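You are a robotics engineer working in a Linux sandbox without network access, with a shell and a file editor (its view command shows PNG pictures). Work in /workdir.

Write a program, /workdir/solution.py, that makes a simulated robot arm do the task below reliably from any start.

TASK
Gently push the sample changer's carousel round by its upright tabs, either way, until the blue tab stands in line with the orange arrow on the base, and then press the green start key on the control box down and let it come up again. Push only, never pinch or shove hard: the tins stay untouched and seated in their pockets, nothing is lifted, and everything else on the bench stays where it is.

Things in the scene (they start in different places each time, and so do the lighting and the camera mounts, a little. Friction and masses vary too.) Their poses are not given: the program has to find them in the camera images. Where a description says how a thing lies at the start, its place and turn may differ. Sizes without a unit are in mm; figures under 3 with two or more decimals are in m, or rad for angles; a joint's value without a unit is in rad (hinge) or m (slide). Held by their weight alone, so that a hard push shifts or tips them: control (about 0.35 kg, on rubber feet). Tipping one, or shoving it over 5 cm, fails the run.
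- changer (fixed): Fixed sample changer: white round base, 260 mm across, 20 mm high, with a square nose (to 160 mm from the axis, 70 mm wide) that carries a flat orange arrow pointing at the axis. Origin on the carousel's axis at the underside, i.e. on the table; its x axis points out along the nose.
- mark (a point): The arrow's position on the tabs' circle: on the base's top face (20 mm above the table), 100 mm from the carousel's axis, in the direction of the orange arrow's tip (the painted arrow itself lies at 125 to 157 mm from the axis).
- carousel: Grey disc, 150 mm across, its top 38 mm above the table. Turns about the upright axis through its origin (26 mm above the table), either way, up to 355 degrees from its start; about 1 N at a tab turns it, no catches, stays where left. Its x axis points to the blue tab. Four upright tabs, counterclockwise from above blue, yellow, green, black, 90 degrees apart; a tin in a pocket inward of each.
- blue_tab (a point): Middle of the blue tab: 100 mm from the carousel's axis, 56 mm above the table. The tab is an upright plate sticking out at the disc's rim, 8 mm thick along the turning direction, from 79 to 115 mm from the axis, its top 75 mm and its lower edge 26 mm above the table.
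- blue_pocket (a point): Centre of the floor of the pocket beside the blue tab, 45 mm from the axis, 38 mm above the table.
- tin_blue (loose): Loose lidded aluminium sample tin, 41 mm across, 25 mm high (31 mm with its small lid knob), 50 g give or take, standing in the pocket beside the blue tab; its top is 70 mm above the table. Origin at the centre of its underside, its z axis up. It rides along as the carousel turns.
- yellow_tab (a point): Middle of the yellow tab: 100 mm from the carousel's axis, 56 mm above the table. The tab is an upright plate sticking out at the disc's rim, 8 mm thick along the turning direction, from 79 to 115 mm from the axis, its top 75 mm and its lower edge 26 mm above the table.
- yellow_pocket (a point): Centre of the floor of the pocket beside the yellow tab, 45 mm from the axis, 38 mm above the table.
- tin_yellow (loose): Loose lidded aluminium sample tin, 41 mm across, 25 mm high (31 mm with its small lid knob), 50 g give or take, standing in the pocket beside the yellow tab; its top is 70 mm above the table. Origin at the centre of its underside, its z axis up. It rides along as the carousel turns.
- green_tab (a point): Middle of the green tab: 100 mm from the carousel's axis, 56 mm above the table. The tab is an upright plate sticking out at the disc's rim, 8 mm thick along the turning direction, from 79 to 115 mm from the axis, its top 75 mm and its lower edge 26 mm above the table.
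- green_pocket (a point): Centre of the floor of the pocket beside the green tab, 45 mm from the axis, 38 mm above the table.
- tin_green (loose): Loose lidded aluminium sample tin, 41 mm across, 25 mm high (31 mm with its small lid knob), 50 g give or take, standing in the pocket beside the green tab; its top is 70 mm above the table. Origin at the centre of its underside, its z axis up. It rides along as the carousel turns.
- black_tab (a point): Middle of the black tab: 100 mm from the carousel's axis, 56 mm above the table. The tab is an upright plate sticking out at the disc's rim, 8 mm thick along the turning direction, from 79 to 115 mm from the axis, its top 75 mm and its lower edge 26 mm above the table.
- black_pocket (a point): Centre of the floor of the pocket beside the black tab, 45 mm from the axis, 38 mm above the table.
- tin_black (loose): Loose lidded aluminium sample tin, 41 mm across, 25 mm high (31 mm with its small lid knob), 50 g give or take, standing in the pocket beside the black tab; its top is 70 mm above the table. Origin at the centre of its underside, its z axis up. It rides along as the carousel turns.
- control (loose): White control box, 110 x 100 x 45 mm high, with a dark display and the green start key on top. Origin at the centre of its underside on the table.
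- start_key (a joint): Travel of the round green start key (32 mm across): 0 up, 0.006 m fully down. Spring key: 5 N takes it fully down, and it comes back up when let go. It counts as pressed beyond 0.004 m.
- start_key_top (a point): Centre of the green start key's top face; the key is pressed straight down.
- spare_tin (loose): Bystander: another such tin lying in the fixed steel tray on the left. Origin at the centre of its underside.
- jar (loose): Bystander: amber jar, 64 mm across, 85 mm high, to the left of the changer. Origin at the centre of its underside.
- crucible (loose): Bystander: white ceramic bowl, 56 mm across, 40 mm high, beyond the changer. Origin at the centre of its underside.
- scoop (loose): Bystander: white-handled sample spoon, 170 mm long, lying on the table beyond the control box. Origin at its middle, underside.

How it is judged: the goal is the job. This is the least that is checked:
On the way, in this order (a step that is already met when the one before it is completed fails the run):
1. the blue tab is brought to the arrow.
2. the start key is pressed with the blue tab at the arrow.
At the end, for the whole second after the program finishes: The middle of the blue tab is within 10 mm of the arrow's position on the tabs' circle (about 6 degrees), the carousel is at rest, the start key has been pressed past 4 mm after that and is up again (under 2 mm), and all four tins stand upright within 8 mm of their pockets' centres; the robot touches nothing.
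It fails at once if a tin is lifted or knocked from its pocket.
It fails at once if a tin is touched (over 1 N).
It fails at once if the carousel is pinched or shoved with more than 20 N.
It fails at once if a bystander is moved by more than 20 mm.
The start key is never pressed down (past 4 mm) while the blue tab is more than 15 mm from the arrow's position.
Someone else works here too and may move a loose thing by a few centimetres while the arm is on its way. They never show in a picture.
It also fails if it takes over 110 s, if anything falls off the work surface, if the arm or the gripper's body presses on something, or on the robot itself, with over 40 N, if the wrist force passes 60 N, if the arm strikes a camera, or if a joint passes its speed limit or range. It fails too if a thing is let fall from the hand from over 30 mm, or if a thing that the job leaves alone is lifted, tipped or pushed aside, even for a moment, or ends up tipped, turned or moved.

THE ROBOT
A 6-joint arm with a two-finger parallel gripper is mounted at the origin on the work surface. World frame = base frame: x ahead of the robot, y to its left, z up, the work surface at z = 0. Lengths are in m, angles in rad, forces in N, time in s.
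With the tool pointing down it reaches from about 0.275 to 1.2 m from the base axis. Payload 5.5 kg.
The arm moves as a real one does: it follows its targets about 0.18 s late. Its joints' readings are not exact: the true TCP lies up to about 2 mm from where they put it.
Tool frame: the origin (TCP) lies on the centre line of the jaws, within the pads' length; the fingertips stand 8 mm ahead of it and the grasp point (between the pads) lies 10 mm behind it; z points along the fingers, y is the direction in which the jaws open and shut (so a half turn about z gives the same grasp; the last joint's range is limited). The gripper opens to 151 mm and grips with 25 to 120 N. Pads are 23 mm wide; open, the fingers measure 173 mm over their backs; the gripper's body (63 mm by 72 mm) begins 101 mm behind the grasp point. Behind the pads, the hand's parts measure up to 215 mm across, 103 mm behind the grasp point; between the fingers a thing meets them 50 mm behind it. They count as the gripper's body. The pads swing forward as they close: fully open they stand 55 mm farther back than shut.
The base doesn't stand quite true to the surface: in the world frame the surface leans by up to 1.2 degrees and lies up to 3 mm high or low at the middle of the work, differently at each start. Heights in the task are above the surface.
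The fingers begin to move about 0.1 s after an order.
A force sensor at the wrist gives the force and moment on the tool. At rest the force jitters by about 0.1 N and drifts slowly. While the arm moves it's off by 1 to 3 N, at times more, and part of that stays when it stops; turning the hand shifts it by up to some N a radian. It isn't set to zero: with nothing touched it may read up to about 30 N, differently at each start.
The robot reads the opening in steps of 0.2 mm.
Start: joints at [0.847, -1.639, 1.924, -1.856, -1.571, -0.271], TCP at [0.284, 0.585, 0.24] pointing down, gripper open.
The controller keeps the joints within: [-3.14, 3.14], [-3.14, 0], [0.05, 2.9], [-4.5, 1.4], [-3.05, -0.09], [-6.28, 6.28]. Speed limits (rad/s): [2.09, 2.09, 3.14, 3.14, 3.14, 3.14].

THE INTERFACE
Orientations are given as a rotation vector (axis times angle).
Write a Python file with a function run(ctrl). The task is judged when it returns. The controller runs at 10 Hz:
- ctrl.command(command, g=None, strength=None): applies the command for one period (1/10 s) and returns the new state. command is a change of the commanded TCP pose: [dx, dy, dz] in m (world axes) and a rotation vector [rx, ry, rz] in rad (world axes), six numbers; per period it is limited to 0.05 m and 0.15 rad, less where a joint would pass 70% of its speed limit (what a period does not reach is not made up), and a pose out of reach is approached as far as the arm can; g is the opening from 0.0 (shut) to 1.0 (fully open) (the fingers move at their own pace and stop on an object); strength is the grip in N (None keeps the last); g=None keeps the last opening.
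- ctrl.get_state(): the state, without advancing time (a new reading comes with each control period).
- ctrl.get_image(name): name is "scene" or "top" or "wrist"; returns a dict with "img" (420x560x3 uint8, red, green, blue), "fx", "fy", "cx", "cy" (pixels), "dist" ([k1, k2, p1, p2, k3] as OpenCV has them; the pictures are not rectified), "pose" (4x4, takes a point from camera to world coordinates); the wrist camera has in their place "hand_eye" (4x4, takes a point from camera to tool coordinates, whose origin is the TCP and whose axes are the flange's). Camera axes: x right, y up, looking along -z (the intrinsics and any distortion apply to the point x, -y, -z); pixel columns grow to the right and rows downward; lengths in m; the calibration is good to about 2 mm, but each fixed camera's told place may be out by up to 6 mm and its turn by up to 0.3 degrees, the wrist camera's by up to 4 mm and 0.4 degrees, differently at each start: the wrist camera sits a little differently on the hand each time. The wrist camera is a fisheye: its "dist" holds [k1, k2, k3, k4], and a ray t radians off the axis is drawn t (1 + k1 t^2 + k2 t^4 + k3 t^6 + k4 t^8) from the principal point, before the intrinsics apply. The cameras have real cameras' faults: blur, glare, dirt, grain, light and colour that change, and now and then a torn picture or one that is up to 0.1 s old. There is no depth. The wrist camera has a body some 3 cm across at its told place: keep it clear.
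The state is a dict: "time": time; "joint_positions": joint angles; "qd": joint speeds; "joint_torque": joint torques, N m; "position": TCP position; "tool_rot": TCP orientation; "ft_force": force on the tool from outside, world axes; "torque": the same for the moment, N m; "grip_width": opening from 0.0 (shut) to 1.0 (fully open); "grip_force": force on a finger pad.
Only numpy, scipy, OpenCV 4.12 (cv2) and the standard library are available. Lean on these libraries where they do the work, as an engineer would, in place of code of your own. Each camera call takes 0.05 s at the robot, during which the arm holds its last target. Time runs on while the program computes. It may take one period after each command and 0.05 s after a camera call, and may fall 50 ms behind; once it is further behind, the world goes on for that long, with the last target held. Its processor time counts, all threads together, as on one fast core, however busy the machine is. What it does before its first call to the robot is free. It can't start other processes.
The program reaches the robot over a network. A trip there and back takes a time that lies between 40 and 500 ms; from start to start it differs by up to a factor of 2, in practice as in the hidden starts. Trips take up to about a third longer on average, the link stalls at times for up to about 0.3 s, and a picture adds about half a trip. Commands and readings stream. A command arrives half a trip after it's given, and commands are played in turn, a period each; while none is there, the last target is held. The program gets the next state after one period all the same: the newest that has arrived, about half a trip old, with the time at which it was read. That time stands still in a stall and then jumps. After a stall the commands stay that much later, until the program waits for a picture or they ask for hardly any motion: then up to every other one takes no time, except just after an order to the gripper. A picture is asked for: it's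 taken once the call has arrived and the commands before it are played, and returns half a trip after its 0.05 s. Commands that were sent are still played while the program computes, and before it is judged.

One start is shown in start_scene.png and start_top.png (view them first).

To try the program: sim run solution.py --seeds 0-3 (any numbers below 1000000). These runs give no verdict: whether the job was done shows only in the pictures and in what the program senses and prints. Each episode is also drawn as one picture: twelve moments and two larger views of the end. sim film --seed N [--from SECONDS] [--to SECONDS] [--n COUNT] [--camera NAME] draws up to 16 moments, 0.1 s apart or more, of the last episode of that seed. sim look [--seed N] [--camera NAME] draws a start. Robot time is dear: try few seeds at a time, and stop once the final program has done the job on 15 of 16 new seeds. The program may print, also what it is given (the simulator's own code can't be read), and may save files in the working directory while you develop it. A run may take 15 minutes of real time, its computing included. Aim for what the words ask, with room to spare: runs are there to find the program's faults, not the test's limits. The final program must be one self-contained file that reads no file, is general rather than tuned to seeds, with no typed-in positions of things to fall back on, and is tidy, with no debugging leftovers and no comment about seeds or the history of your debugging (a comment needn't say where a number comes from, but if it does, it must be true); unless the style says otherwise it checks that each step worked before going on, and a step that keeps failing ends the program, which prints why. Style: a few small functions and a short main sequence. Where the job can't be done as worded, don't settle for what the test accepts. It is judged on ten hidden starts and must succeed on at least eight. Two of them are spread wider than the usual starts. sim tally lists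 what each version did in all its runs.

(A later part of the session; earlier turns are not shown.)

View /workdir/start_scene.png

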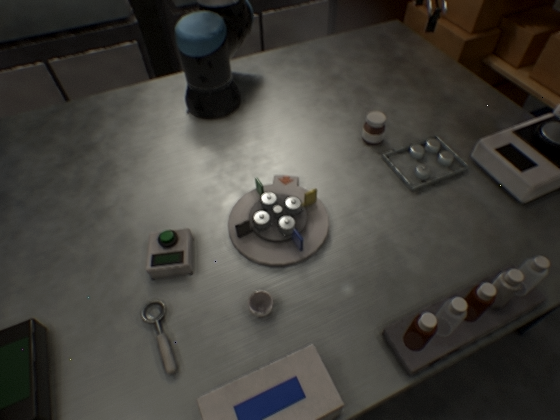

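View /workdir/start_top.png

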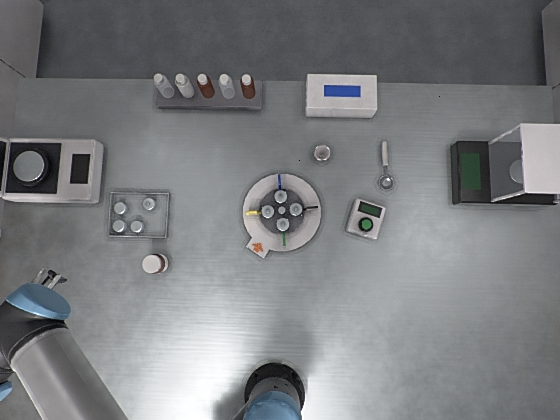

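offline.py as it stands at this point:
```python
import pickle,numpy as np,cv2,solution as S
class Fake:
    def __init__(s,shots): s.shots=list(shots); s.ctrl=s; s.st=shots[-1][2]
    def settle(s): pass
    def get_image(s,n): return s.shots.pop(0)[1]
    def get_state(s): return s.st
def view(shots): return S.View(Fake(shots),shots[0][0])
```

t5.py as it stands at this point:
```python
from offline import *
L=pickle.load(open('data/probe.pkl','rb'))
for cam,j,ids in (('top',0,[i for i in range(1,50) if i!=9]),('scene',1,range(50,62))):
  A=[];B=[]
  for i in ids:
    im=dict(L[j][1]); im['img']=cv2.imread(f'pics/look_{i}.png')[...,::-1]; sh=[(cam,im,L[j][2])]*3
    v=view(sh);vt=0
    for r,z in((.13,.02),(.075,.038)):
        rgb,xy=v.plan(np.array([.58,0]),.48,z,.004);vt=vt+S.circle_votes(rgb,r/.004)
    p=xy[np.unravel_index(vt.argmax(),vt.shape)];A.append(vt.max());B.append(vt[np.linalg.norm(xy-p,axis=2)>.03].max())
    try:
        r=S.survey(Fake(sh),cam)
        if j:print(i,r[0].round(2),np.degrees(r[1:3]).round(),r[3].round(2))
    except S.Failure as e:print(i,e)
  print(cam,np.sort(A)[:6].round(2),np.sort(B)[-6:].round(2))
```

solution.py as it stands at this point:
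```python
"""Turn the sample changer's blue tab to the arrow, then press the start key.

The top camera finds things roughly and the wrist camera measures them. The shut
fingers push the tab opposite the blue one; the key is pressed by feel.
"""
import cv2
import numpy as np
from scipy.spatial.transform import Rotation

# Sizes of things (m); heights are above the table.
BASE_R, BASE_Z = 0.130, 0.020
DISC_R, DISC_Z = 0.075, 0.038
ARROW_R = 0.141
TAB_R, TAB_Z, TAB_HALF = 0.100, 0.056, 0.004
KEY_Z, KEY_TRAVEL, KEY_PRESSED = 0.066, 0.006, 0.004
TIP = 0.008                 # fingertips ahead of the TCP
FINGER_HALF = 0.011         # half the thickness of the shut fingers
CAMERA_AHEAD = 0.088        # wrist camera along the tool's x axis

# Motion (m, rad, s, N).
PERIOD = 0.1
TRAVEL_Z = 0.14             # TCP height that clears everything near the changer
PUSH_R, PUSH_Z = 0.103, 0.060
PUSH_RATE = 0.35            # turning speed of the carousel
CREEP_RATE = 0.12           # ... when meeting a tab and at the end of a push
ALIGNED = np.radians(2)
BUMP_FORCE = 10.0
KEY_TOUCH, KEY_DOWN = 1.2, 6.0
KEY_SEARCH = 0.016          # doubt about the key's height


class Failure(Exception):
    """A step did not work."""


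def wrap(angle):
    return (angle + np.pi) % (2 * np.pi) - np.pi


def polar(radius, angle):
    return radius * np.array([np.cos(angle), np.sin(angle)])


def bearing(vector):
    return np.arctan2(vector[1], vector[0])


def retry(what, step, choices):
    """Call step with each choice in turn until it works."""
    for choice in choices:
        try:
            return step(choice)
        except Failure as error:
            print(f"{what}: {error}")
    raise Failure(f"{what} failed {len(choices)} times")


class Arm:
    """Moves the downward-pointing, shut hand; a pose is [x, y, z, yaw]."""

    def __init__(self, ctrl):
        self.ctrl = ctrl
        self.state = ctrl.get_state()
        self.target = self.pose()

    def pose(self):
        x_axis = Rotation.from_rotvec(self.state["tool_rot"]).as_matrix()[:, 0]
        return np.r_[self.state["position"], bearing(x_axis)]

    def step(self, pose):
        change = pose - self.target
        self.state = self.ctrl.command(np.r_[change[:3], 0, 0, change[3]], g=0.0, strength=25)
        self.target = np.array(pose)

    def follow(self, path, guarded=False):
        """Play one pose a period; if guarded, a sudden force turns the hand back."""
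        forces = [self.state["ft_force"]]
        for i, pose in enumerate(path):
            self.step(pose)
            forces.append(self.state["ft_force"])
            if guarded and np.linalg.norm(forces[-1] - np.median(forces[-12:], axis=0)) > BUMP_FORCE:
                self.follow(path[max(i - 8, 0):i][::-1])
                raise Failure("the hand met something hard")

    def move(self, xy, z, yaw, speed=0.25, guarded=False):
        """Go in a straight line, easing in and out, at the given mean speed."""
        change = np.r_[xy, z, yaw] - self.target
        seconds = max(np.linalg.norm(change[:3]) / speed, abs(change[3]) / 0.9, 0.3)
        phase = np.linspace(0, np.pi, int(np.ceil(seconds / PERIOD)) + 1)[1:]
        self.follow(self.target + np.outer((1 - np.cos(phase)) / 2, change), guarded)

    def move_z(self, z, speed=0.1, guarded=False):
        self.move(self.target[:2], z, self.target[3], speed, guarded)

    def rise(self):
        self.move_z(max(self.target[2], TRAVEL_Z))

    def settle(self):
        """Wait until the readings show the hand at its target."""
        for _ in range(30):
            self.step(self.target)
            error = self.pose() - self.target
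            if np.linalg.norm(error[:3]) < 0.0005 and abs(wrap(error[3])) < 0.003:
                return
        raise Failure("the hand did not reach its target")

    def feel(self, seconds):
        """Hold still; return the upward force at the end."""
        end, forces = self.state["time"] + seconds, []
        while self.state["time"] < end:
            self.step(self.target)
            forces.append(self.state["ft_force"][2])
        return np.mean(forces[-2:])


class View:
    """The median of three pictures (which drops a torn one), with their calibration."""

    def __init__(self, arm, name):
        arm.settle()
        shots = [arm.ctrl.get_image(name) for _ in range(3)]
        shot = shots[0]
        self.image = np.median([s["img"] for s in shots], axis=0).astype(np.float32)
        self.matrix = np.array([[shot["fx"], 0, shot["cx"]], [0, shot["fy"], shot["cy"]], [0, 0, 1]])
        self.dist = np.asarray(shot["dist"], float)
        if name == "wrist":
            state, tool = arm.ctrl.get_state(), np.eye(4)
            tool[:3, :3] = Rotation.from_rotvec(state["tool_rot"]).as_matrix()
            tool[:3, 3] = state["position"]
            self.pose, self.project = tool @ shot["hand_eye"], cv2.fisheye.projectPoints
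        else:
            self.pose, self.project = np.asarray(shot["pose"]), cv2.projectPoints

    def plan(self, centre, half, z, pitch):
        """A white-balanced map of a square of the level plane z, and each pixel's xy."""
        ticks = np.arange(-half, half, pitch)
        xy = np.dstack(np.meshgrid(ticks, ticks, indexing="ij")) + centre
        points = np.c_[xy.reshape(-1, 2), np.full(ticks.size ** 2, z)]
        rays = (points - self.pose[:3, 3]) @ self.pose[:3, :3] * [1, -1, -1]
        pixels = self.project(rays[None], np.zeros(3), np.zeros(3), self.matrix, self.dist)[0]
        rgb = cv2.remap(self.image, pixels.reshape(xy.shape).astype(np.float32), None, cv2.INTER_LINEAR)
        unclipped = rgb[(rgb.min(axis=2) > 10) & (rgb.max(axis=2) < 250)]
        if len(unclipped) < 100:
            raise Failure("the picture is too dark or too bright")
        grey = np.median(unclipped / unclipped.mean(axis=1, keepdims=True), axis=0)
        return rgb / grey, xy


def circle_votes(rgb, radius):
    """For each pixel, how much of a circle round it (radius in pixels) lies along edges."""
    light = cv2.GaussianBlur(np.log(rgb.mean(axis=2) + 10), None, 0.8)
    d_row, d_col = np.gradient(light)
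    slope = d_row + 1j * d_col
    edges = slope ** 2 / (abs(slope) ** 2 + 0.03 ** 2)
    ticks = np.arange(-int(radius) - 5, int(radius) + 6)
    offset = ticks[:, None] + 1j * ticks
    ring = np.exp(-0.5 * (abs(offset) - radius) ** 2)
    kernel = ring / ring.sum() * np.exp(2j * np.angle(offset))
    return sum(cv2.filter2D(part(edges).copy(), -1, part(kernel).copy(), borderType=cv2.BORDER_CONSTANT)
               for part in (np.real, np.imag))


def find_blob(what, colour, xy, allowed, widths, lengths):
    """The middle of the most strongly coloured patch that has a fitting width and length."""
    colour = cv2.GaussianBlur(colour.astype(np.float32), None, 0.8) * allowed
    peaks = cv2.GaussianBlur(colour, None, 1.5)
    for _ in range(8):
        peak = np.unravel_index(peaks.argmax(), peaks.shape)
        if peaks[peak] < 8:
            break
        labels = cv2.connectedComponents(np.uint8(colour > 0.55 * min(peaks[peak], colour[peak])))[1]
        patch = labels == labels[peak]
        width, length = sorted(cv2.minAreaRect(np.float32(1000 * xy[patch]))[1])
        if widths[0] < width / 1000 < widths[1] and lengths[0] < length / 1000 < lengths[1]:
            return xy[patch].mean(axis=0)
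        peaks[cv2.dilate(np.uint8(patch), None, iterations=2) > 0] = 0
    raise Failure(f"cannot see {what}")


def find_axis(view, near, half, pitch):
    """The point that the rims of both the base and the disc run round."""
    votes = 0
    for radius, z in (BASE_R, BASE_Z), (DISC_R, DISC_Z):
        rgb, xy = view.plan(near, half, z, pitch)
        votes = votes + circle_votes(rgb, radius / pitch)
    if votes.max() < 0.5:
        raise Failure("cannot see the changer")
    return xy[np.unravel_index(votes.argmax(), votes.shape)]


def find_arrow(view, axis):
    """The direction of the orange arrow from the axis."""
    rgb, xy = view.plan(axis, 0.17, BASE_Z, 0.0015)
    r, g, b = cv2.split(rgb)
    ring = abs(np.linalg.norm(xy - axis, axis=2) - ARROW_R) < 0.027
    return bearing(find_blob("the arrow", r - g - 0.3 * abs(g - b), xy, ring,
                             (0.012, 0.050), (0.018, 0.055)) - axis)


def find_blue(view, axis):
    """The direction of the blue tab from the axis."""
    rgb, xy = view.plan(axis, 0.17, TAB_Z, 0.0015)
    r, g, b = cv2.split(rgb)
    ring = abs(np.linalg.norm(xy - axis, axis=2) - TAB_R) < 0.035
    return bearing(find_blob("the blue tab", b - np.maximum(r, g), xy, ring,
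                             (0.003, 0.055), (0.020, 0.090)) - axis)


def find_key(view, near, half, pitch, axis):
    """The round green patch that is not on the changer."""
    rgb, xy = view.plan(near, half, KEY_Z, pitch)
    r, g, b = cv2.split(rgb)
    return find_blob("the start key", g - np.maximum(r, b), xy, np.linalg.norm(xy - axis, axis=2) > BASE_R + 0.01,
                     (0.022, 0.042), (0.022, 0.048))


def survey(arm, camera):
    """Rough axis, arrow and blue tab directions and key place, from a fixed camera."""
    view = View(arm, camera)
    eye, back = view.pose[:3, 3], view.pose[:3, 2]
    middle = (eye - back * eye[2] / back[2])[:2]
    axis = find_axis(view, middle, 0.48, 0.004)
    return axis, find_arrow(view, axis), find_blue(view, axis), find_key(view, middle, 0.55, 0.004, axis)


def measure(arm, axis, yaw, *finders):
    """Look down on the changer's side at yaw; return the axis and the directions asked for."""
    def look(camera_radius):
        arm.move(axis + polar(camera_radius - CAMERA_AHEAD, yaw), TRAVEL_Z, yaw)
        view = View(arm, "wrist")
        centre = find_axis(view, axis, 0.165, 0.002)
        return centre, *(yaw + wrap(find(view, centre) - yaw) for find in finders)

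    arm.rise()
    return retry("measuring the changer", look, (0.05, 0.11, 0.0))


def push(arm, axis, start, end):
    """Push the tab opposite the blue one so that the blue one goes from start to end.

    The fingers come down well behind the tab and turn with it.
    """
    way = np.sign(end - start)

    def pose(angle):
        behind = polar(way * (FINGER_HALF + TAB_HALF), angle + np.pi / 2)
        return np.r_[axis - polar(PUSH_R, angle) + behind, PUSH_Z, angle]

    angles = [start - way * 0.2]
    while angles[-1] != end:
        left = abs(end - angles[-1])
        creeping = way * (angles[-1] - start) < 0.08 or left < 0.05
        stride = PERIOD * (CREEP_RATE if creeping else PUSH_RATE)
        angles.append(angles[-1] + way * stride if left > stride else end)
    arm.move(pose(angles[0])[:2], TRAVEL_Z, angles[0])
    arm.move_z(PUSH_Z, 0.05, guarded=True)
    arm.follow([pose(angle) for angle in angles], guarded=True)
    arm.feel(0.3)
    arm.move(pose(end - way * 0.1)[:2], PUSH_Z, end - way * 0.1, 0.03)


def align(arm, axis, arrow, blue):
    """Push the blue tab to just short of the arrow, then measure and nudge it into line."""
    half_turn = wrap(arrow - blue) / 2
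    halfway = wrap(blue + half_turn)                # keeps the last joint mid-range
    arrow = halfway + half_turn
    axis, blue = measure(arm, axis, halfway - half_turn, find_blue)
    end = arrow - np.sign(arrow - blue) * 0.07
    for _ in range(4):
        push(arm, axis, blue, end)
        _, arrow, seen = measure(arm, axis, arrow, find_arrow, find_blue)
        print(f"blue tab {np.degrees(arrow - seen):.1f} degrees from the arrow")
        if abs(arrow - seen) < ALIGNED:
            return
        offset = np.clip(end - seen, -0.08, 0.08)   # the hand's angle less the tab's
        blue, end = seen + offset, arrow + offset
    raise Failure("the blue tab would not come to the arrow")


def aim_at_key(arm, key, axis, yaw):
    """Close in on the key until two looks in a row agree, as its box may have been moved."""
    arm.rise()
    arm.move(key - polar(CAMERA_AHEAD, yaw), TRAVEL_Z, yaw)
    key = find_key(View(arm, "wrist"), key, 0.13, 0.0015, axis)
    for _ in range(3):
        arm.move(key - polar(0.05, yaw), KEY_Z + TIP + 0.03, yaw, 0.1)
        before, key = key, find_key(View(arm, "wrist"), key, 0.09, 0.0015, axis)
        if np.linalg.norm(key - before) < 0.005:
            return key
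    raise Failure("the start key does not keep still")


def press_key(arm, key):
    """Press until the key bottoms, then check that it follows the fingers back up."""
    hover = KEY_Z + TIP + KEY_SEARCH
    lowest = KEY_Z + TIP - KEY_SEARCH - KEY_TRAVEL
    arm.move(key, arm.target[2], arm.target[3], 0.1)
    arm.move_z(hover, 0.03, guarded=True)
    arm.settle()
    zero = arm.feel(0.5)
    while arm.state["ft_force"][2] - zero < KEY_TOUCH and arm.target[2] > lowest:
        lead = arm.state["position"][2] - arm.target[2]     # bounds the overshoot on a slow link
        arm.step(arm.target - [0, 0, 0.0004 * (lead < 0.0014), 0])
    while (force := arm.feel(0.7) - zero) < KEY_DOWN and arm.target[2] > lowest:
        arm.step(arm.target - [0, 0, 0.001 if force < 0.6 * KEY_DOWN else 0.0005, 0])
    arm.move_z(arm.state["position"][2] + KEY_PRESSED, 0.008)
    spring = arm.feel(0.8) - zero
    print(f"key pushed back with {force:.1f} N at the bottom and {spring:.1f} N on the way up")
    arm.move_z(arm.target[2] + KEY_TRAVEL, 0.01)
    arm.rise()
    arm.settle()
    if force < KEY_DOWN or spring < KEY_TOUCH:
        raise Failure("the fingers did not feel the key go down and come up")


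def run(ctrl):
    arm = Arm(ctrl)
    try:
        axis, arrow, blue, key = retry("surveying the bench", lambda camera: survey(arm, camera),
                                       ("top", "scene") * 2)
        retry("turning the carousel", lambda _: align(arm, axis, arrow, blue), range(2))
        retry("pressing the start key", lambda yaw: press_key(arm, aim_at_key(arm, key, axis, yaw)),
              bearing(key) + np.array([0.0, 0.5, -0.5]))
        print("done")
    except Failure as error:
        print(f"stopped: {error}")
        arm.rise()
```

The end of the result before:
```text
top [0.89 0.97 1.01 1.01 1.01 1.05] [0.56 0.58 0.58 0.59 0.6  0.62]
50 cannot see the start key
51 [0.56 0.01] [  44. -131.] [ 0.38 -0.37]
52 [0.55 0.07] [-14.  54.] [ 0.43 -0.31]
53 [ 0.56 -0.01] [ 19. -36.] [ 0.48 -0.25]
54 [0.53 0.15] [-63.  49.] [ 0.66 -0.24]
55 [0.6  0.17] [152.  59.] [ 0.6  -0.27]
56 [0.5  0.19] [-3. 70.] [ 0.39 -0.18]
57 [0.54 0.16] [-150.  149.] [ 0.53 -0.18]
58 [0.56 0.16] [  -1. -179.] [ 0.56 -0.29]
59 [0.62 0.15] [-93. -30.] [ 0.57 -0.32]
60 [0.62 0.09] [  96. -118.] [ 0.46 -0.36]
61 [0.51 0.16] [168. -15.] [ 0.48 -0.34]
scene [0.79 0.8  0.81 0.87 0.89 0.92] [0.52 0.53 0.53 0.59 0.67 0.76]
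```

```bash
cd /workdir; cat solution.py tail.py > dev.py; sim run dev.py --seeds 1000-1007 | tee out.txt | grep -v drawn; python3 t4.py $(awk '$1=="log"{print $2}' out.txt)
```

View /workdir/m.png

```text
seed 1000: ran (43.71 s, 0.33 s of it while the program computed)
  peaks (forces smoothed over 0.04 s; joint_speed as a share of its limit): {'wrist_N': 10.24, 'joint_speed': 0.33}
  printed:
    blue tab 1.8 degrees from the arrow
    key pushed back with 9.1 N at the bottom and 2.4 N on the way up
    done
    log 7fce40e4
seed 1001: ran (61.58 s, 0.59 s of it while the program computed)
  peaks (forces smoothed over 0.04 s; joint_speed as a share of its limit): {'wrist_N': 10.06, 'joint_speed': 0.42}
  printed:
    surveying the bench: cannot see the start key
    blue tab 5.3 degrees from the arrow
    blue tab -0.2 degrees from the arrow
    key pushed back with 9.0 N at the bottom and 2.1 N on the way up
    done
    log 0c8511aa
seed 1002: ran (58.71 s, 0.37 s of it while the program computed)
  peaks (forces smoothed over 0.04 s; joint_speed as a share of its limit): {'wrist_N': 12.67, 'joint_speed': 0.47}
  printed:
    blue tab -6.7 degrees from the arrow
    blue tab 0.2 degrees from the arrow
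    key pushed back with 10.3 N at the bottom and 2.2 N on the way up
    done
    log 46030352
seed 1003: ran (64.8 s, 0.39 s of it while the program computed)
  peaks (forces smoothed over 0.04 s; joint_speed as a share of its limit): {'wrist_N': 11.92, 'joint_speed': 0.36}
  printed:
    blue tab 5.2 degrees from the arrow
    blue tab -0.3 degrees from the arrow
    key pushed back with 9.2 N at the bottom and 2.2 N on the way up
    done
    log 4c9f942c
seed 1004: ran (66.61 s, 0.37 s of it while the program computed)
  peaks (forces smoothed over 0.04 s; joint_speed as a share of its limit): {'wrist_N': 12.61, 'joint_speed': 0.56}
  printed:
    blue tab -2.6 degrees from the arrow
    blue tab 0.7 degrees from the arrow
    key pushed back with 9.9 N at the bottom and 2.1 N on the way up
    done
    log 6e8b06b5
seed 1005: ran (65.38 s, 0.38 s of it while the program computed)
  peaks (forces smoothed over 0.04 s; joint_speed as a share of its limit): {'wrist_N': 10.54, 'joint_speed': 0.65}
  printed:
    blue tab -3.5 degrees from the arrow
    blue tab -0.1 degrees from the arrow
    key pushed back with 9.0 N at the bottom and 2.5 N on the way up
    done
    log 723552af
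seed 1006: ran (53.99 s, 0.38 s of it while the program computed)
  peaks (forces smoothed over 0.04 s; joint_speed as a share of its limit): {'wrist_N': 14.1, 'joint_speed': 0.42}
  printed:
    blue tab 2.0 degrees from the arrow
    blue tab -0.1 degrees from the arrow
    key pushed back with 12.4 N at the bottom and 2.0 N on the way up
    done
    log 5a799417
seed 1007: ran (46.16 s, 0.29 s of it while the program computed)
  peaks (forces smoothed over 0.04 s; joint_speed as a share of its limit): {'wrist_N': 11.11, 'joint_speed': 0.56}
  printed:
    blue tab -1.9 degrees from the arrow
    key pushed back with 9.8 N at the bottom and 2.5 N on the way up
    done
    log 3d135c8c
8 run
7fce40e4 turn 74 keytop 69.5 push hp force 1.4 pic 0.49 q6 1.2
   axis-top [-5. -7.] votes 0.89 arrow-top 0.0 blue-top 2.1
   axis-top [-1. -3.] votes 0.89 arrow-top 0.9 err 1.9
   key-top [-0.8 -4.1]
   key-top [-1.3 -3.8]
Traceback (most recent call last):
  File "/workdir/t4.py", line 7, in <module>
    ax,a,b,k=S.survey(Fake(G[0]),G[0][0][0])
             ~~~~~~~~^^^^^^^^^^^^^^^^^^^^^^^
  File "/workdir/solution.py", line 223, in survey
    return axis, find_arrow(view, axis), find_blue(view, axis), find_key(view, middle, 0.55, 0.004, axis)
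                                                                ~~~~~~~~^^^^^^^^^^^^^^^^^^^^^^^^^^^^^^^^^
  File "/workdir/solution.py", line 213, in find_key
    return find_blob("the start key", g - np.maximum(r, b), xy, np.linalg.norm(xy - axis, axis=2) > BASE_R + 0.01,
  File "/workdir/solution.py", line 177, in find_blob
    raise Failure(f"cannot see {what}")
solution.Failure: cannot see the start key
```

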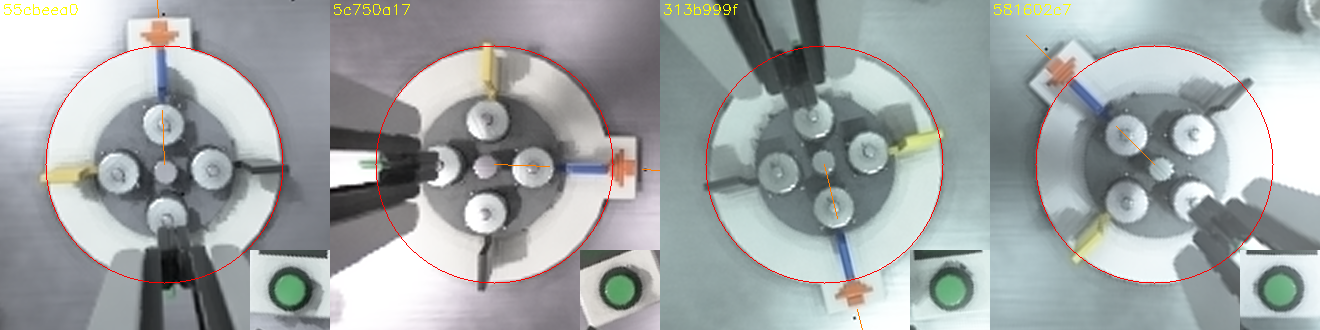

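```bash
cd /workdir; sed -i "s/ax,a,b,k=S.survey(Fake(G\[0\]),G\[0\]\[0\]\[0\])/g0=[g for g in G if g[0][0]!='wrist'][-1];ax,a,b,k=S.survey(Fake(g0),g0[0][0])/" t4.py; python3 t4.py $(awk '$1=="log"{print $2}' out.txt)
python3 - <<'E'
from offline import *
C,I=pickle.load(open('data/0c8511aa.pkl','rb'))
k=S.survey(Fake(I[3:6]),'scene')[3]
v=view(I[:3]);rgb,xy=v.plan(np.array([.58,0]),.55,.066,.004);r,g,b=cv2.split(rgb);c=g-np.maximum(r,b)
i,j=np.unravel_index(np.linalg.norm(xy-k,axis=2).argmin(),c.shape);print(c[i-8:i+9,j-8:j+9].astype(int))
cv2.imwrite('m2.png',np.hstack([I[0][1]['img'][...,::-1],cv2.resize(np.clip(c*8,0,255).astype('u1'),(420,420))[::-1,::-1,None].repeat(3,2)]))
E
```

View /workdir/m.png

View /workdir/m2.png

```text
7fce40e4 turn 74 keytop 69.5 push hp force 1.4 pic 0.49 q6 1.2
   axis-top [-5. -7.] votes 0.89 arrow-top 0.0 blue-top 2.1
   axis-top [-1. -3.] votes 0.89 arrow-top 0.9 err 1.9
   key-top [-0.8 -4.1]
   key-top [-1.3 -3.8]
0c8511aa turn 136 keytop 63.6 push hp force 1.5 pic 0.46 q6 3.1
   axis-top [7. 3.] votes 0.84 arrow-top 0.0 blue-top 1.1
   axis-top [ 1. -1.] votes 0.90 arrow-top -0.1 err 5.2
   axis-top [ 1. -1.] votes 0.92 arrow-top -0.0 err -0.1
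   key-top [-2.5 -3.8]
   key-top [-2.6 -4.6]
46030352 turn -80 keytop 72.0 push hp force 1.6 pic 0.72 q6 1.4
   axis-top [1. 3.] votes 0.76 arrow-top 0.0 blue-top 2.2
   axis-top [-1.  5.] votes 0.78 arrow-top -0.4 err -6.6
   axis-top [-1.  5.] votes 0.78 arrow-top -0.6 err 0.3
   key-top [-4.5  5.5]
   key-top [-5.2  5.7]
4c9f942c turn 152 keytop 65.1 push hp force 1.7 pic 0.69 q6 1.9
   axis-top [1. 1.] votes 0.93 arrow-top 0.0 blue-top -2.2
   axis-top [-1. -3.] votes 0.99 arrow-top 1.4 err 5.3
   axis-top [-1. -3.] votes 0.96 arrow-top 1.3 err -0.2
   key-top [-3.6 -3.8]
   key-top [-3.3 -4.5]
6e8b06b5 turn -147 keytop 62.5 push hp force 1.7 pic 0.73 q6 3.5
   axis-top [7. 9.] votes 0.89 arrow-top 0.0 blue-top 0.6
   axis-top [5. 5.] votes 0.60 arrow-top 2.4 err -2.6
   axis-top [5. 5.] votes 0.60 arrow-top 2.8 err 0.8
   key-top [3.5 6.5]
   key-top [4.1 6.1]
723552af turn -177 keytop 63.1 push hp force 1.6 pic 0.65 q6 3.7
   axis-top [1. 5.] votes 0.77 arrow-top 0.0 blue-top 0.9
   axis-top [15.  9.] votes 0.84 arrow-top 0.0 err -3.4
   axis-top [15.  9.] votes 0.84 arrow-top 0.2 err 0.1
   key-top [ 8.9 -0.3]
   key-top [ 9.4 -0.9]
5a799417 turn 89 keytop 64.5 push hp force 1.8 pic 0.46 q6 1.9
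   axis-top [ 5. -3.] votes 0.76 arrow-top 0.0 blue-top -1.8
   axis-top [7. 3.] votes 0.81 arrow-top -0.9 err 2.2
   axis-top [7. 3.] votes 0.80 arrow-top -0.8 err 0.1
   key-top [5.2 0.6]
   key-top [6.7 0.2]
3d135c8c turn -105 keytop 67.6 push hp force 1.6 pic 0.47 q6 2.2
   axis-top [9. 3.] votes 0.84 arrow-top 0.0 blue-top -0.6
   axis-top [ 5. -1.] votes 0.78 arrow-top -1.0 err -1.8
   key-top [7.6 1.8]
   key-top [7.9 1.5]
[[10 10 10 10 10 10 10 10 10 10 10 10 10 10 10 10 10]
 [10 10 10 10 10 10 10 10 10 10 10 10 10 10 10  9  9]
 [10 10 10 10 10 10  9  8  8  9  9  9 10 10 10 10 10]
 [10 10 10 10 10  8  8  8  8  8  8  7  8 10 10 10 10]
 [10 10 10 10  8  9 11 13 10  9  8  7  6  8 10 10 10]
 [10 10 10 10 10 12 13 13 13 12  9  7  6  6  9 10 10]
 [10 10 10  9 13 15 16 15 15 15 13  8  6  5  6 10 10]
 [10 10 10 10 14 17 17 17 17 17 16 10  5  3  5 10 10]
 [10 10 10 10 15 18 18 18 18 18 16 10  5  3  4 10 10]
 [10 10 10  9 13 17 19 18 19 18 15  8  4  3  6 10 10]
 [10 10 10  9 10 14 18 19 18 16 10  5  2  2  8 10 10]
 [10 10 10 10  8  8 11 13 12  7  5  3  2  5 10 10 10]
 [10 10 10 10  9  7  5  4  3  2  2  2  5 10 10 10 10]
 [ 9 10 10 10 10 10  8  7  6  6  8  9 10 10 10 10 10]
 [ 3  4  7  8 10 10 10 10 10 10 10 10 10 10 10 10 10]
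 [ 2  2  3  3  5  5 10 10 10 10 10 10 10 10 10 10 10]
 [ 2  2  3  1  1  1  1  3  7 10 10 10 10 10 10 10 10]]
```

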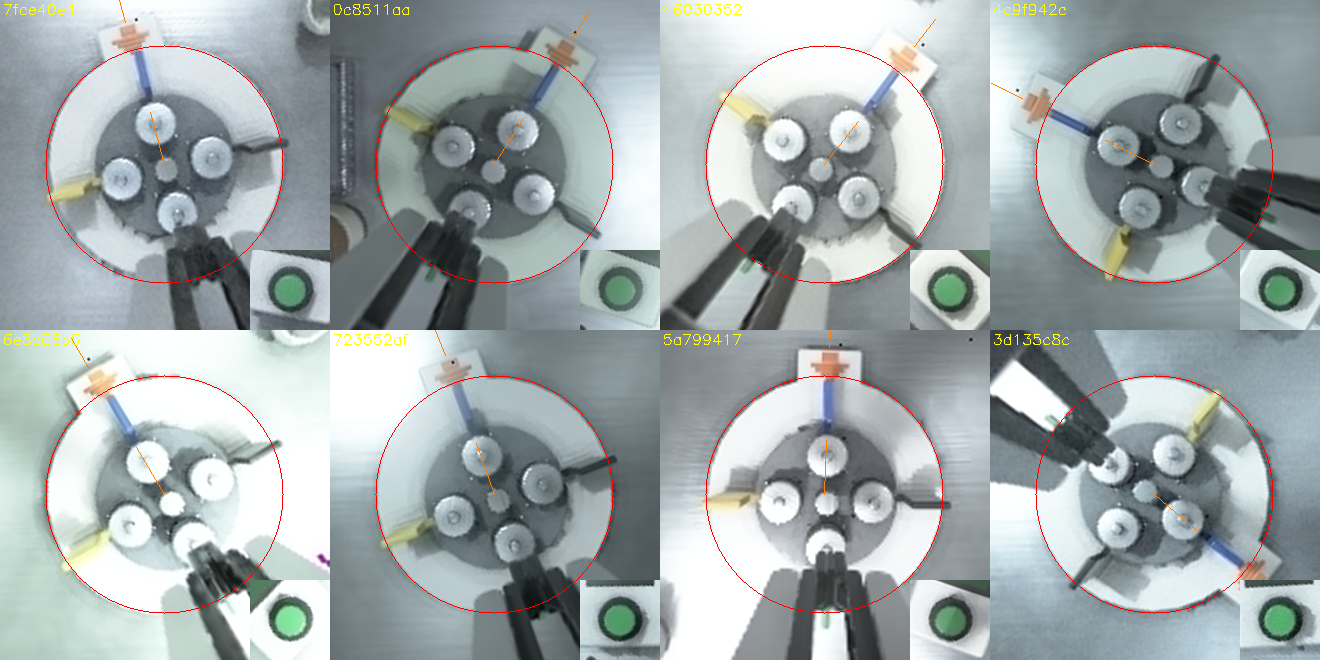

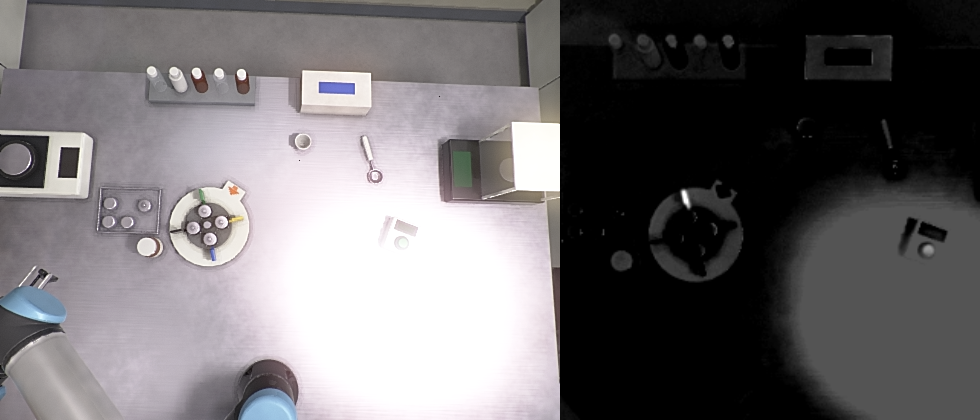

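```bash
cd /workdir; python3 - <<'E'
s=open('solution.py').read()
s=s.replace("return rgb / grey, xy","return np.minimum(rgb / grey, 255 / grey.max()), xy     # glare stays white")
s=s.replace("np.radians(2)","np.radians(1.5)").replace("votes.max() < 0.5","votes.max() < 0.4")
open('solution.py','w').write(s)
E
python3 t5.py; python3 t4.py $(ls data | grep -v probe | sed s/.pkl//) | cut -c1-70
python3 - <<'E'
from offline import *
C,I=pickle.load(open('data/0c8511aa.pkl','rb'))
for g,n in((I[:3],'top'),(I[3:6],'scene')):
    try: print(S.survey(Fake(g),n))
    except S.Failure as e: print(e)
E
cat solution.py
```

```text
top [0.89 0.97 1.01 1.01 1.01 1.05] [0.56 0.58 0.58 0.59 0.6  0.62]
50 cannot see the start key
51 [0.56 0.01] [  44. -131.] [ 0.38 -0.37]
52 [0.55 0.07] [-14.  54.] [ 0.43 -0.31]
53 [ 0.56 -0.01] [ 19. -36.] [ 0.48 -0.25]
54 [0.53 0.15] [-63.  49.] [ 0.66 -0.24]
55 [0.6  0.17] [152.  59.] [ 0.6  -0.27]
56 [0.5  0.19] [-3. 70.] [ 0.39 -0.18]
57 [0.54 0.16] [-150.  149.] [ 0.53 -0.18]
58 [0.56 0.16] [  -1. -179.] [ 0.56 -0.29]
59 [0.62 0.15] [-93. -30.] [ 0.57 -0.32]
60 [0.62 0.09] [  96. -118.] [ 0.46 -0.36]
61 [0.51 0.16] [168. -15.] [ 0.48 -0.34]
scene [0.76 0.79 0.81 0.87 0.89 0.92] [0.5  0.52 0.52 0.58 0.67 0.76]
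0c8511aa turn 136 keytop 63.6 push hp force 1.5 pic 0.46 q6 3.1
   axis-top [7. 3.] votes 0.84 arrow-top 0.0 blue-top 1.1
   axis-top [ 1. -1.] votes 0.90 arrow-top -0.1 err 5.2
   axis-top [ 1. -1.] votes 0.92 arrow-top -0.0 err -0.1
   key-top [-2.5 -3.8]
   key-top [-2.6 -4.6]
313b999f turn -84 keytop 66.1 push hp force 1.4 pic 0.59 q6 2.8
   axis-top [7. 5.] votes 0.83 arrow-top 0.0 blue-top -1.0
   axis-top [9. 7.] votes 0.76 arrow-top 2.3 err -6.0
   axis-top [11.  5.] votes 0.74 arrow-top 1.4 err 0.1
   key-top [ 2.5 -0.8]
   key-top [ 3. -1.]
3d135c8c turn -105 keytop 67.6 push hp force 1.6 pic 0.47 q6 2.2
   axis-top [9. 3.] votes 0.83 arrow-top 0.0 blue-top -0.6
   axis-top [ 5. -1.] votes 0.78 arrow-top -0.6 err -1.5
   key-top [7.6 1.8]
   key-top [7.9 1.5]
46030352 turn -80 keytop 72.0 push hp force 1.6 pic 0.72 q6 1.4
   axis-top [1. 3.] votes 0.76 arrow-top 0.0 blue-top 2.2
   axis-top [-1.  5.] votes 0.77 arrow-top -0.5 err -6.6
   axis-top [-1.  5.] votes 0.77 arrow-top -0.5 err 0.3
   key-top [-4.5  5.5]
   key-top [-5.2  5.7]
4c9f942c turn 152 keytop 65.1 push hp force 1.7 pic 0.69 q6 1.9
   axis-top [1. 1.] votes 0.93 arrow-top 0.0 blue-top -2.2
   axis-top [-1. -3.] votes 0.99 arrow-top 1.4 err 5.3
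   axis-top [-1. -3.] votes 0.96 arrow-top 1.3 err -0.2
   key-top [-3.6 -3.8]
   key-top [-3.3 -4.5]
55cbeea0 turn 176 keytop 63.2 push hp force 1.7 pic 0.42 q6 3.1
   axis-top [3. 5.] votes 0.83 arrow-top 0.0 blue-top 1.6
   axis-top [5. 5.] votes 0.90 arrow-top -0.1 err 3.2
   axis-top [5. 5.] votes 0.88 arrow-top -0.2 err 0.2
   key-top [0.8 1.1]
   key-top [1.6 0.4]
581602c7 turn 173 keytop 74.0 push hp force 1.6 pic 0.58 q6 2.3
   axis-top [7. 5.] votes 0.93 arrow-top 0.0 blue-top -1.5
   axis-top [ 3. -1.] votes 0.79 arrow-top 1.4 err 6.3
   axis-top [5. 1.] votes 0.83 arrow-top 1.4 err -0.5
   key-top [3.4 6.4]
   key-top [1.9 6.6]
5a799417 turn 89 keytop 64.5 push hp force 1.8 pic 0.46 q6 1.9
   axis-top [ 5. -3.] votes 0.76 arrow-top 0.0 blue-top -1.8
   axis-top [7. 3.] votes 0.81 arrow-top -0.9 err 2.1
   axis-top [7. 3.] votes 0.79 arrow-top -0.8 err 0.0
   key-top [5.2 0.6]
   key-top [6.7 0.2]
5c750a17 turn -65 keytop 60.7 push hp force 1.6 pic 0.47 q6 1.7
   axis-top [ 5. -1.] votes 0.81 arrow-top 0.0 blue-top -1.9
   axis-top [ 1. -1.] votes 0.81 arrow-top 0.3 err -2.9
   axis-top [ 1. -3.] votes 0.81 arrow-top 0.1 err 0.4
   key-top [ 6.7 -7.7]
   key-top [ 7.9 -8.8]
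6e8b06b5 turn -147 keytop 62.5 push hp force 1.7 pic 0.73 q6 3.5
   axis-top [7. 9.] votes 0.85 arrow-top 0.0 blue-top 0.5
   axis-top [5. 5.] votes 0.54 arrow-top 3.0 err -2.0
   axis-top [5. 5.] votes 0.54 arrow-top 3.7 err 1.8
   key-top [3.5 6.5]
   key-top [4.1 6.1]
723552af turn -177 keytop 63.1 push hp force 1.6 pic 0.65 q6 3.7
   axis-top [1. 5.] votes 0.77 arrow-top 0.0 blue-top 0.9
   axis-top [15.  9.] votes 0.83 arrow-top -0.1 err -3.5
   axis-top [15.  9.] votes 0.83 arrow-top 0.0 err -0.0
   key-top [ 8.9 -0.3]
   key-top [ 9.4 -0.9]
7fce40e4 turn 74 keytop 69.5 push hp force 1.4 pic 0.49 q6 1.2
   axis-top [-5. -7.] votes 0.89 arrow-top 0.0 blue-top 2.1
   axis-top [-1. -3.] votes 0.89 arrow-top 0.9 err 1.9
   key-top [-0.8 -4.1]
   key-top [-1.3 -3.8]
ee4dcd06 turn 88 keytop 67.6 push hp force 1.6 pic 0.46 q6 3.6
   axis-top [  3. -13.] votes 0.96 arrow-top 0.0 blue-top -0.3
   axis-top [  7. -11.] votes 0.88 arrow-top 0.7 err 6.1
   axis-top [ 7. -9.] votes 0.86 arrow-top 1.1 err -0.6
   key-top [ 5.5 -7.9]
   key-top [ 5.4 -8.1]
(array([0.51614884, 0.20014183]), np.float64(-0.564976550312111), np.float64(-2.9136356351472643), array([ 0.47307842, -0.41543564]))
(array([0.51150072, 0.20436614]), np.float64(-0.5477020594064085), np.float64(-2.9249554121387478), array([ 0.47350072, -0.41324361]))
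"""Turn the sample changer's blue tab to the arrow, then press the start key.

The top camera finds things roughly and the wrist camera measures them. The shut
fingers push the tab opposite the blue one; the key is pressed by feel.
"""
import cv2
import numpy as np
from scipy.spatial.transform import Rotation

# Sizes of things (m); heights are above the table.
BASE_R, BASE_Z = 0.130, 0.020
DISC_R, DISC_Z = 0.075, 0.038
ARROW_R = 0.141
TAB_R, TAB_Z, TAB_HALF = 0.100, 0.056, 0.004
KEY_Z, KEY_TRAVEL, KEY_PRESSED = 0.066, 0.006, 0.004
TIP = 0.008                 # fingertips ahead of the TCP
FINGER_HALF = 0.011         # half the thickness of the shut fingers
CAMERA_AHEAD = 0.088        # wrist camera along the tool's x axis

# Motion (m, rad, s, N).
PERIOD = 0.1
TRAVEL_Z = 0.14             # TCP height that clears everything near the changer
PUSH_R, PUSH_Z = 0.103, 0.060
PUSH_RATE = 0.35            # turning speed of the carousel
CREEP_RATE = 0.12           # ... when meeting a tab and at the end of a push
ALIGNED = np.radians(1.5)
BUMP_FORCE = 10.0
KEY_TOUCH, KEY_DOWN = 1.2, 6.0
KEY_SEARCH = 0.016          # doubt about the key's height


class Failure(Exception):
    """A step did not work."""


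def wrap(angle):
    return (angle + np.pi) % (2 * np.pi) - np.pi


def polar(radius, angle):
    return radius * np.array([np.cos(angle), np.sin(angle)])


def bearing(vector):
    return np.arctan2(vector[1], vector[0])


def retry(what, step, choices):
    """Call step with each choice in turn until it works."""
    for choice in choices:
        try:
            return step(choice)
        except Failure as error:
            print(f"{what}: {error}")
    raise Failure(f"{what} failed {len(choices)} times")


class Arm:
    """Moves the downward-pointing, shut hand; a pose is [x, y, z, yaw]."""

    def __init__(self, ctrl):
        self.ctrl = ctrl
        self.state = ctrl.get_state()
        self.target = self.pose()

    def pose(self):
        x_axis = Rotation.from_rotvec(self.state["tool_rot"]).as_matrix()[:, 0]
        return np.r_[self.state["position"], bearing(x_axis)]

    def step(self, pose):
        change = pose - self.target
        self.state = self.ctrl.command(np.r_[change[:3], 0, 0, change[3]], g=0.0, strength=25)
        self.target = np.array(pose)

    def follow(self, path, guarded=False):
        """Play one pose a period; if guarded, a sudden force turns the hand back."""
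        forces = [self.state["ft_force"]]
        for i, pose in enumerate(path):
            self.step(pose)
            forces.append(self.state["ft_force"])
            if guarded and np.linalg.norm(forces[-1] - np.median(forces[-12:], axis=0)) > BUMP_FORCE:
                self.follow(path[max(i - 8, 0):i][::-1])
                raise Failure("the hand met something hard")

    def move(self, xy, z, yaw, speed=0.25, guarded=False):
        """Go in a straight line, easing in and out, at the given mean speed."""
        change = np.r_[xy, z, yaw] - self.target
        seconds = max(np.linalg.norm(change[:3]) / speed, abs(change[3]) / 0.9, 0.3)
        phase = np.linspace(0, np.pi, int(np.ceil(seconds / PERIOD)) + 1)[1:]
        self.follow(self.target + np.outer((1 - np.cos(phase)) / 2, change), guarded)

    def move_z(self, z, speed=0.1, guarded=False):
        self.move(self.target[:2], z, self.target[3], speed, guarded)

    def rise(self):
        self.move_z(max(self.target[2], TRAVEL_Z))

    def settle(self):
        """Wait until the readings show the hand at its target."""
        for _ in range(30):
            self.step(self.target)
            error = self.pose() - self.target
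            if np.linalg.norm(error[:3]) < 0.0005 and abs(wrap(error[3])) < 0.003:
                return
        raise Failure("the hand did not reach its target")

    def feel(self, seconds):
        """Hold still; return the upward force at the end."""
        end, forces = self.state["time"] + seconds, []
        while self.state["time"] < end:
            self.step(self.target)
            forces.append(self.state["ft_force"][2])
        return np.mean(forces[-2:])


class View:
    """The median of three pictures (which drops a torn one), with their calibration."""

    def __init__(self, arm, name):
        arm.settle()
        shots = [arm.ctrl.get_image(name) for _ in range(3)]
        shot = shots[0]
        self.image = np.median([s["img"] for s in shots], axis=0).astype(np.float32)
        self.matrix = np.array([[shot["fx"], 0, shot["cx"]], [0, shot["fy"], shot["cy"]], [0, 0, 1]])
        self.dist = np.asarray(shot["dist"], float)
        if name == "wrist":
            state, tool = arm.ctrl.get_state(), np.eye(4)
            tool[:3, :3] = Rotation.from_rotvec(state["tool_rot"]).as_matrix()
            tool[:3, 3] = state["position"]
            self.pose, self.project = tool @ shot["hand_eye"], cv2.fisheye.projectPoints
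        else:
            self.pose, self.project = np.asarray(shot["pose"]), cv2.projectPoints

    def plan(self, centre, half, z, pitch):
        """A white-balanced map of a square of the level plane z, and each pixel's xy."""
        ticks = np.arange(-half, half, pitch)
        xy = np.dstack(np.meshgrid(ticks, ticks, indexing="ij")) + centre
        points = np.c_[xy.reshape(-1, 2), np.full(ticks.size ** 2, z)]
        rays = (points - self.pose[:3, 3]) @ self.pose[:3, :3] * [1, -1, -1]
        pixels = self.project(rays[None], np.zeros(3), np.zeros(3), self.matrix, self.dist)[0]
        rgb = cv2.remap(self.image, pixels.reshape(xy.shape).astype(np.float32), None, cv2.INTER_LINEAR)
        unclipped = rgb[(rgb.min(axis=2) > 10) & (rgb.max(axis=2) < 250)]
        if len(unclipped) < 100:
            raise Failure("the picture is too dark or too bright")
        grey = np.median(unclipped / unclipped.mean(axis=1, keepdims=True), axis=0)
        return np.minimum(rgb / grey, 255 / grey.max()), xy     # glare stays white


def circle_votes(rgb, radius):
    """For each pixel, how much of a circle round it (radius in pixels) lies along edges."""
    light = cv2.GaussianBlur(np.log(rgb.mean(axis=2) + 10), None, 0.8)
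    d_row, d_col = np.gradient(light)
    slope = d_row + 1j * d_col
    edges = slope ** 2 / (abs(slope) ** 2 + 0.03 ** 2)
    ticks = np.arange(-int(radius) - 5, int(radius) + 6)
    offset = ticks[:, None] + 1j * ticks
    ring = np.exp(-0.5 * (abs(offset) - radius) ** 2)
    kernel = ring / ring.sum() * np.exp(2j * np.angle(offset))
    return sum(cv2.filter2D(part(edges).copy(), -1, part(kernel).copy(), borderType=cv2.BORDER_CONSTANT)
               for part in (np.real, np.imag))


def find_blob(what, colour, xy, allowed, widths, lengths):
    """The middle of the most strongly coloured patch that has a fitting width and length."""
    colour = cv2.GaussianBlur(colour.astype(np.float32), None, 0.8) * allowed
    peaks = cv2.GaussianBlur(colour, None, 1.5)
    for _ in range(8):
        peak = np.unravel_index(peaks.argmax(), peaks.shape)
        if peaks[peak] < 8:
            break
        labels = cv2.connectedComponents(np.uint8(colour > 0.55 * min(peaks[peak], colour[peak])))[1]
        patch = labels == labels[peak]
        width, length = sorted(cv2.minAreaRect(np.float32(1000 * xy[patch]))[1])
        if widths[0] < width / 1000 < widths[1] and lengths[0] < length / 1000 < lengths[1]:
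            return xy[patch].mean(axis=0)
        peaks[cv2.dilate(np.uint8(patch), None, iterations=2) > 0] = 0
    raise Failure(f"cannot see {what}")


def find_axis(view, near, half, pitch):
    """The point that the rims of both the base and the disc run round."""
    votes = 0
    for radius, z in (BASE_R, BASE_Z), (DISC_R, DISC_Z):
        rgb, xy = view.plan(near, half, z, pitch)
        votes = votes + circle_votes(rgb, radius / pitch)
    if votes.max() < 0.4:
        raise Failure("cannot see the changer")
    return xy[np.unravel_index(votes.argmax(), votes.shape)]


def find_arrow(view, axis):
    """The direction of the orange arrow from the axis."""
    rgb, xy = view.plan(axis, 0.17, BASE_Z, 0.0015)
    r, g, b = cv2.split(rgb)
    ring = abs(np.linalg.norm(xy - axis, axis=2) - ARROW_R) < 0.027
    return bearing(find_blob("the arrow", r - g - 0.3 * abs(g - b), xy, ring,
                             (0.012, 0.050), (0.018, 0.055)) - axis)


def find_blue(view, axis):
    """The direction of the blue tab from the axis."""
    rgb, xy = view.plan(axis, 0.17, TAB_Z, 0.0015)
    r, g, b = cv2.split(rgb)
    ring = abs(np.linalg.norm(xy - axis, axis=2) - TAB_R) < 0.035
    return bearing(find_blob("the blue tab", b - np.maximum(r, g), xy, ring,
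                             (0.003, 0.055), (0.020, 0.090)) - axis)


def find_key(view, near, half, pitch, axis):
    """The round green patch that is not on the changer."""
    rgb, xy = view.plan(near, half, KEY_Z, pitch)
    r, g, b = cv2.split(rgb)
    return find_blob("the start key", g - np.maximum(r, b), xy, np.linalg.norm(xy - axis, axis=2) > BASE_R + 0.01,
                     (0.022, 0.042), (0.022, 0.048))


def survey(arm, camera):
    """Rough axis, arrow and blue tab directions and key place, from a fixed camera."""
    view = View(arm, camera)
    eye, back = view.pose[:3, 3], view.pose[:3, 2]
    middle = (eye - back * eye[2] / back[2])[:2]
    axis = find_axis(view, middle, 0.48, 0.004)
    return axis, find_arrow(view, axis), find_blue(view, axis), find_key(view, middle, 0.55, 0.004, axis)


def measure(arm, axis, yaw, *finders):
    """Look down on the changer's side at yaw; return the axis and the directions asked for."""
    def look(camera_radius):
        arm.move(axis + polar(camera_radius - CAMERA_AHEAD, yaw), TRAVEL_Z, yaw)
        view = View(arm, "wrist")
        centre = find_axis(view, axis, 0.165, 0.002)
        return centre, *(yaw + wrap(find(view, centre) - yaw) for find in finders)

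    arm.rise()
    return retry("measuring the changer", look, (0.05, 0.11, 0.0))


def push(arm, axis, start, end):
    """Push the tab opposite the blue one so that the blue one goes from start to end.

    The fingers come down well behind the tab and turn with it.
    """
    way = np.sign(end - start)

    def pose(angle):
        behind = polar(way * (FINGER_HALF + TAB_HALF), angle + np.pi / 2)
        return np.r_[axis - polar(PUSH_R, angle) + behind, PUSH_Z, angle]

    angles = [start - way * 0.2]
    while angles[-1] != end:
        left = abs(end - angles[-1])
        creeping = way * (angles[-1] - start) < 0.08 or left < 0.05
        stride = PERIOD * (CREEP_RATE if creeping else PUSH_RATE)
        angles.append(angles[-1] + way * stride if left > stride else end)
    arm.move(pose(angles[0])[:2], TRAVEL_Z, angles[0])
    arm.move_z(PUSH_Z, 0.05, guarded=True)
    arm.follow([pose(angle) for angle in angles], guarded=True)
    arm.feel(0.3)
    arm.move(pose(end - way * 0.1)[:2], PUSH_Z, end - way * 0.1, 0.03)


def align(arm, axis, arrow, blue):
    """Push the blue tab to just short of the arrow, then measure and nudge it into line."""
    half_turn = wrap(arrow - blue) / 2
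    halfway = wrap(blue + half_turn)                # keeps the last joint mid-range
    arrow = halfway + half_turn
    axis, blue = measure(arm, axis, halfway - half_turn, find_blue)
    end = arrow - np.sign(arrow - blue) * 0.07
    for _ in range(4):
        push(arm, axis, blue, end)
        _, arrow, seen = measure(arm, axis, arrow, find_arrow, find_blue)
        print(f"blue tab {np.degrees(arrow - seen):.1f} degrees from the arrow")
        if abs(arrow - seen) < ALIGNED:
            return
        offset = np.clip(end - seen, -0.08, 0.08)   # the hand's angle less the tab's
        blue, end = seen + offset, arrow + offset
    raise Failure("the blue tab would not come to the arrow")


def aim_at_key(arm, key, axis, yaw):
    """Close in on the key until two looks in a row agree, as its box may have been moved."""
    arm.rise()
    arm.move(key - polar(CAMERA_AHEAD, yaw), TRAVEL_Z, yaw)
    key = find_key(View(arm, "wrist"), key, 0.13, 0.0015, axis)
    for _ in range(3):
        arm.move(key - polar(0.05, yaw), KEY_Z + TIP + 0.03, yaw, 0.1)
        before, key = key, find_key(View(arm, "wrist"), key, 0.09, 0.0015, axis)
        if np.linalg.norm(key - before) < 0.005:
            return key
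    raise Failure("the start key does not keep still")


def press_key(arm, key):
    """Press until the key bottoms, then check that it follows the fingers back up."""
    hover = KEY_Z + TIP + KEY_SEARCH
    lowest = KEY_Z + TIP - KEY_SEARCH - KEY_TRAVEL
    arm.move(key, arm.target[2], arm.target[3], 0.1)
    arm.move_z(hover, 0.03, guarded=True)
    arm.settle()
    zero = arm.feel(0.5)
    while arm.state["ft_force"][2] - zero < KEY_TOUCH and arm.target[2] > lowest:
        lead = arm.state["position"][2] - arm.target[2]     # bounds the overshoot on a slow link
        arm.step(arm.target - [0, 0, 0.0004 * (lead < 0.0014), 0])
    while (force := arm.feel(0.7) - zero) < KEY_DOWN and arm.target[2] > lowest:
        arm.step(arm.target - [0, 0, 0.001 if force < 0.6 * KEY_DOWN else 0.0005, 0])
    arm.move_z(arm.state["position"][2] + KEY_PRESSED, 0.008)
    spring = arm.feel(0.8) - zero
    print(f"key pushed back with {force:.1f} N at the bottom and {spring:.1f} N on the way up")
    arm.move_z(arm.target[2] + KEY_TRAVEL, 0.01)
    arm.rise()
    arm.settle()
    if force < KEY_DOWN or spring < KEY_TOUCH:
        raise Failure("the fingers did not feel the key go down and come up")


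def run(ctrl):
    arm = Arm(ctrl)
    try:
        axis, arrow, blue, key = retry("surveying the bench", lambda camera: survey(arm, camera),
                                       ("top", "scene") * 2)
        retry("turning the carousel", lambda _: align(arm, axis, arrow, blue), range(2))
        retry("pressing the start key", lambda yaw: press_key(arm, aim_at_key(arm, key, axis, yaw)),
              bearing(key) + np.array([0.0, 0.5, -0.5]))
        print("done")
    except Failure as error:
        print(f"stopped: {error}")
        arm.rise()
```

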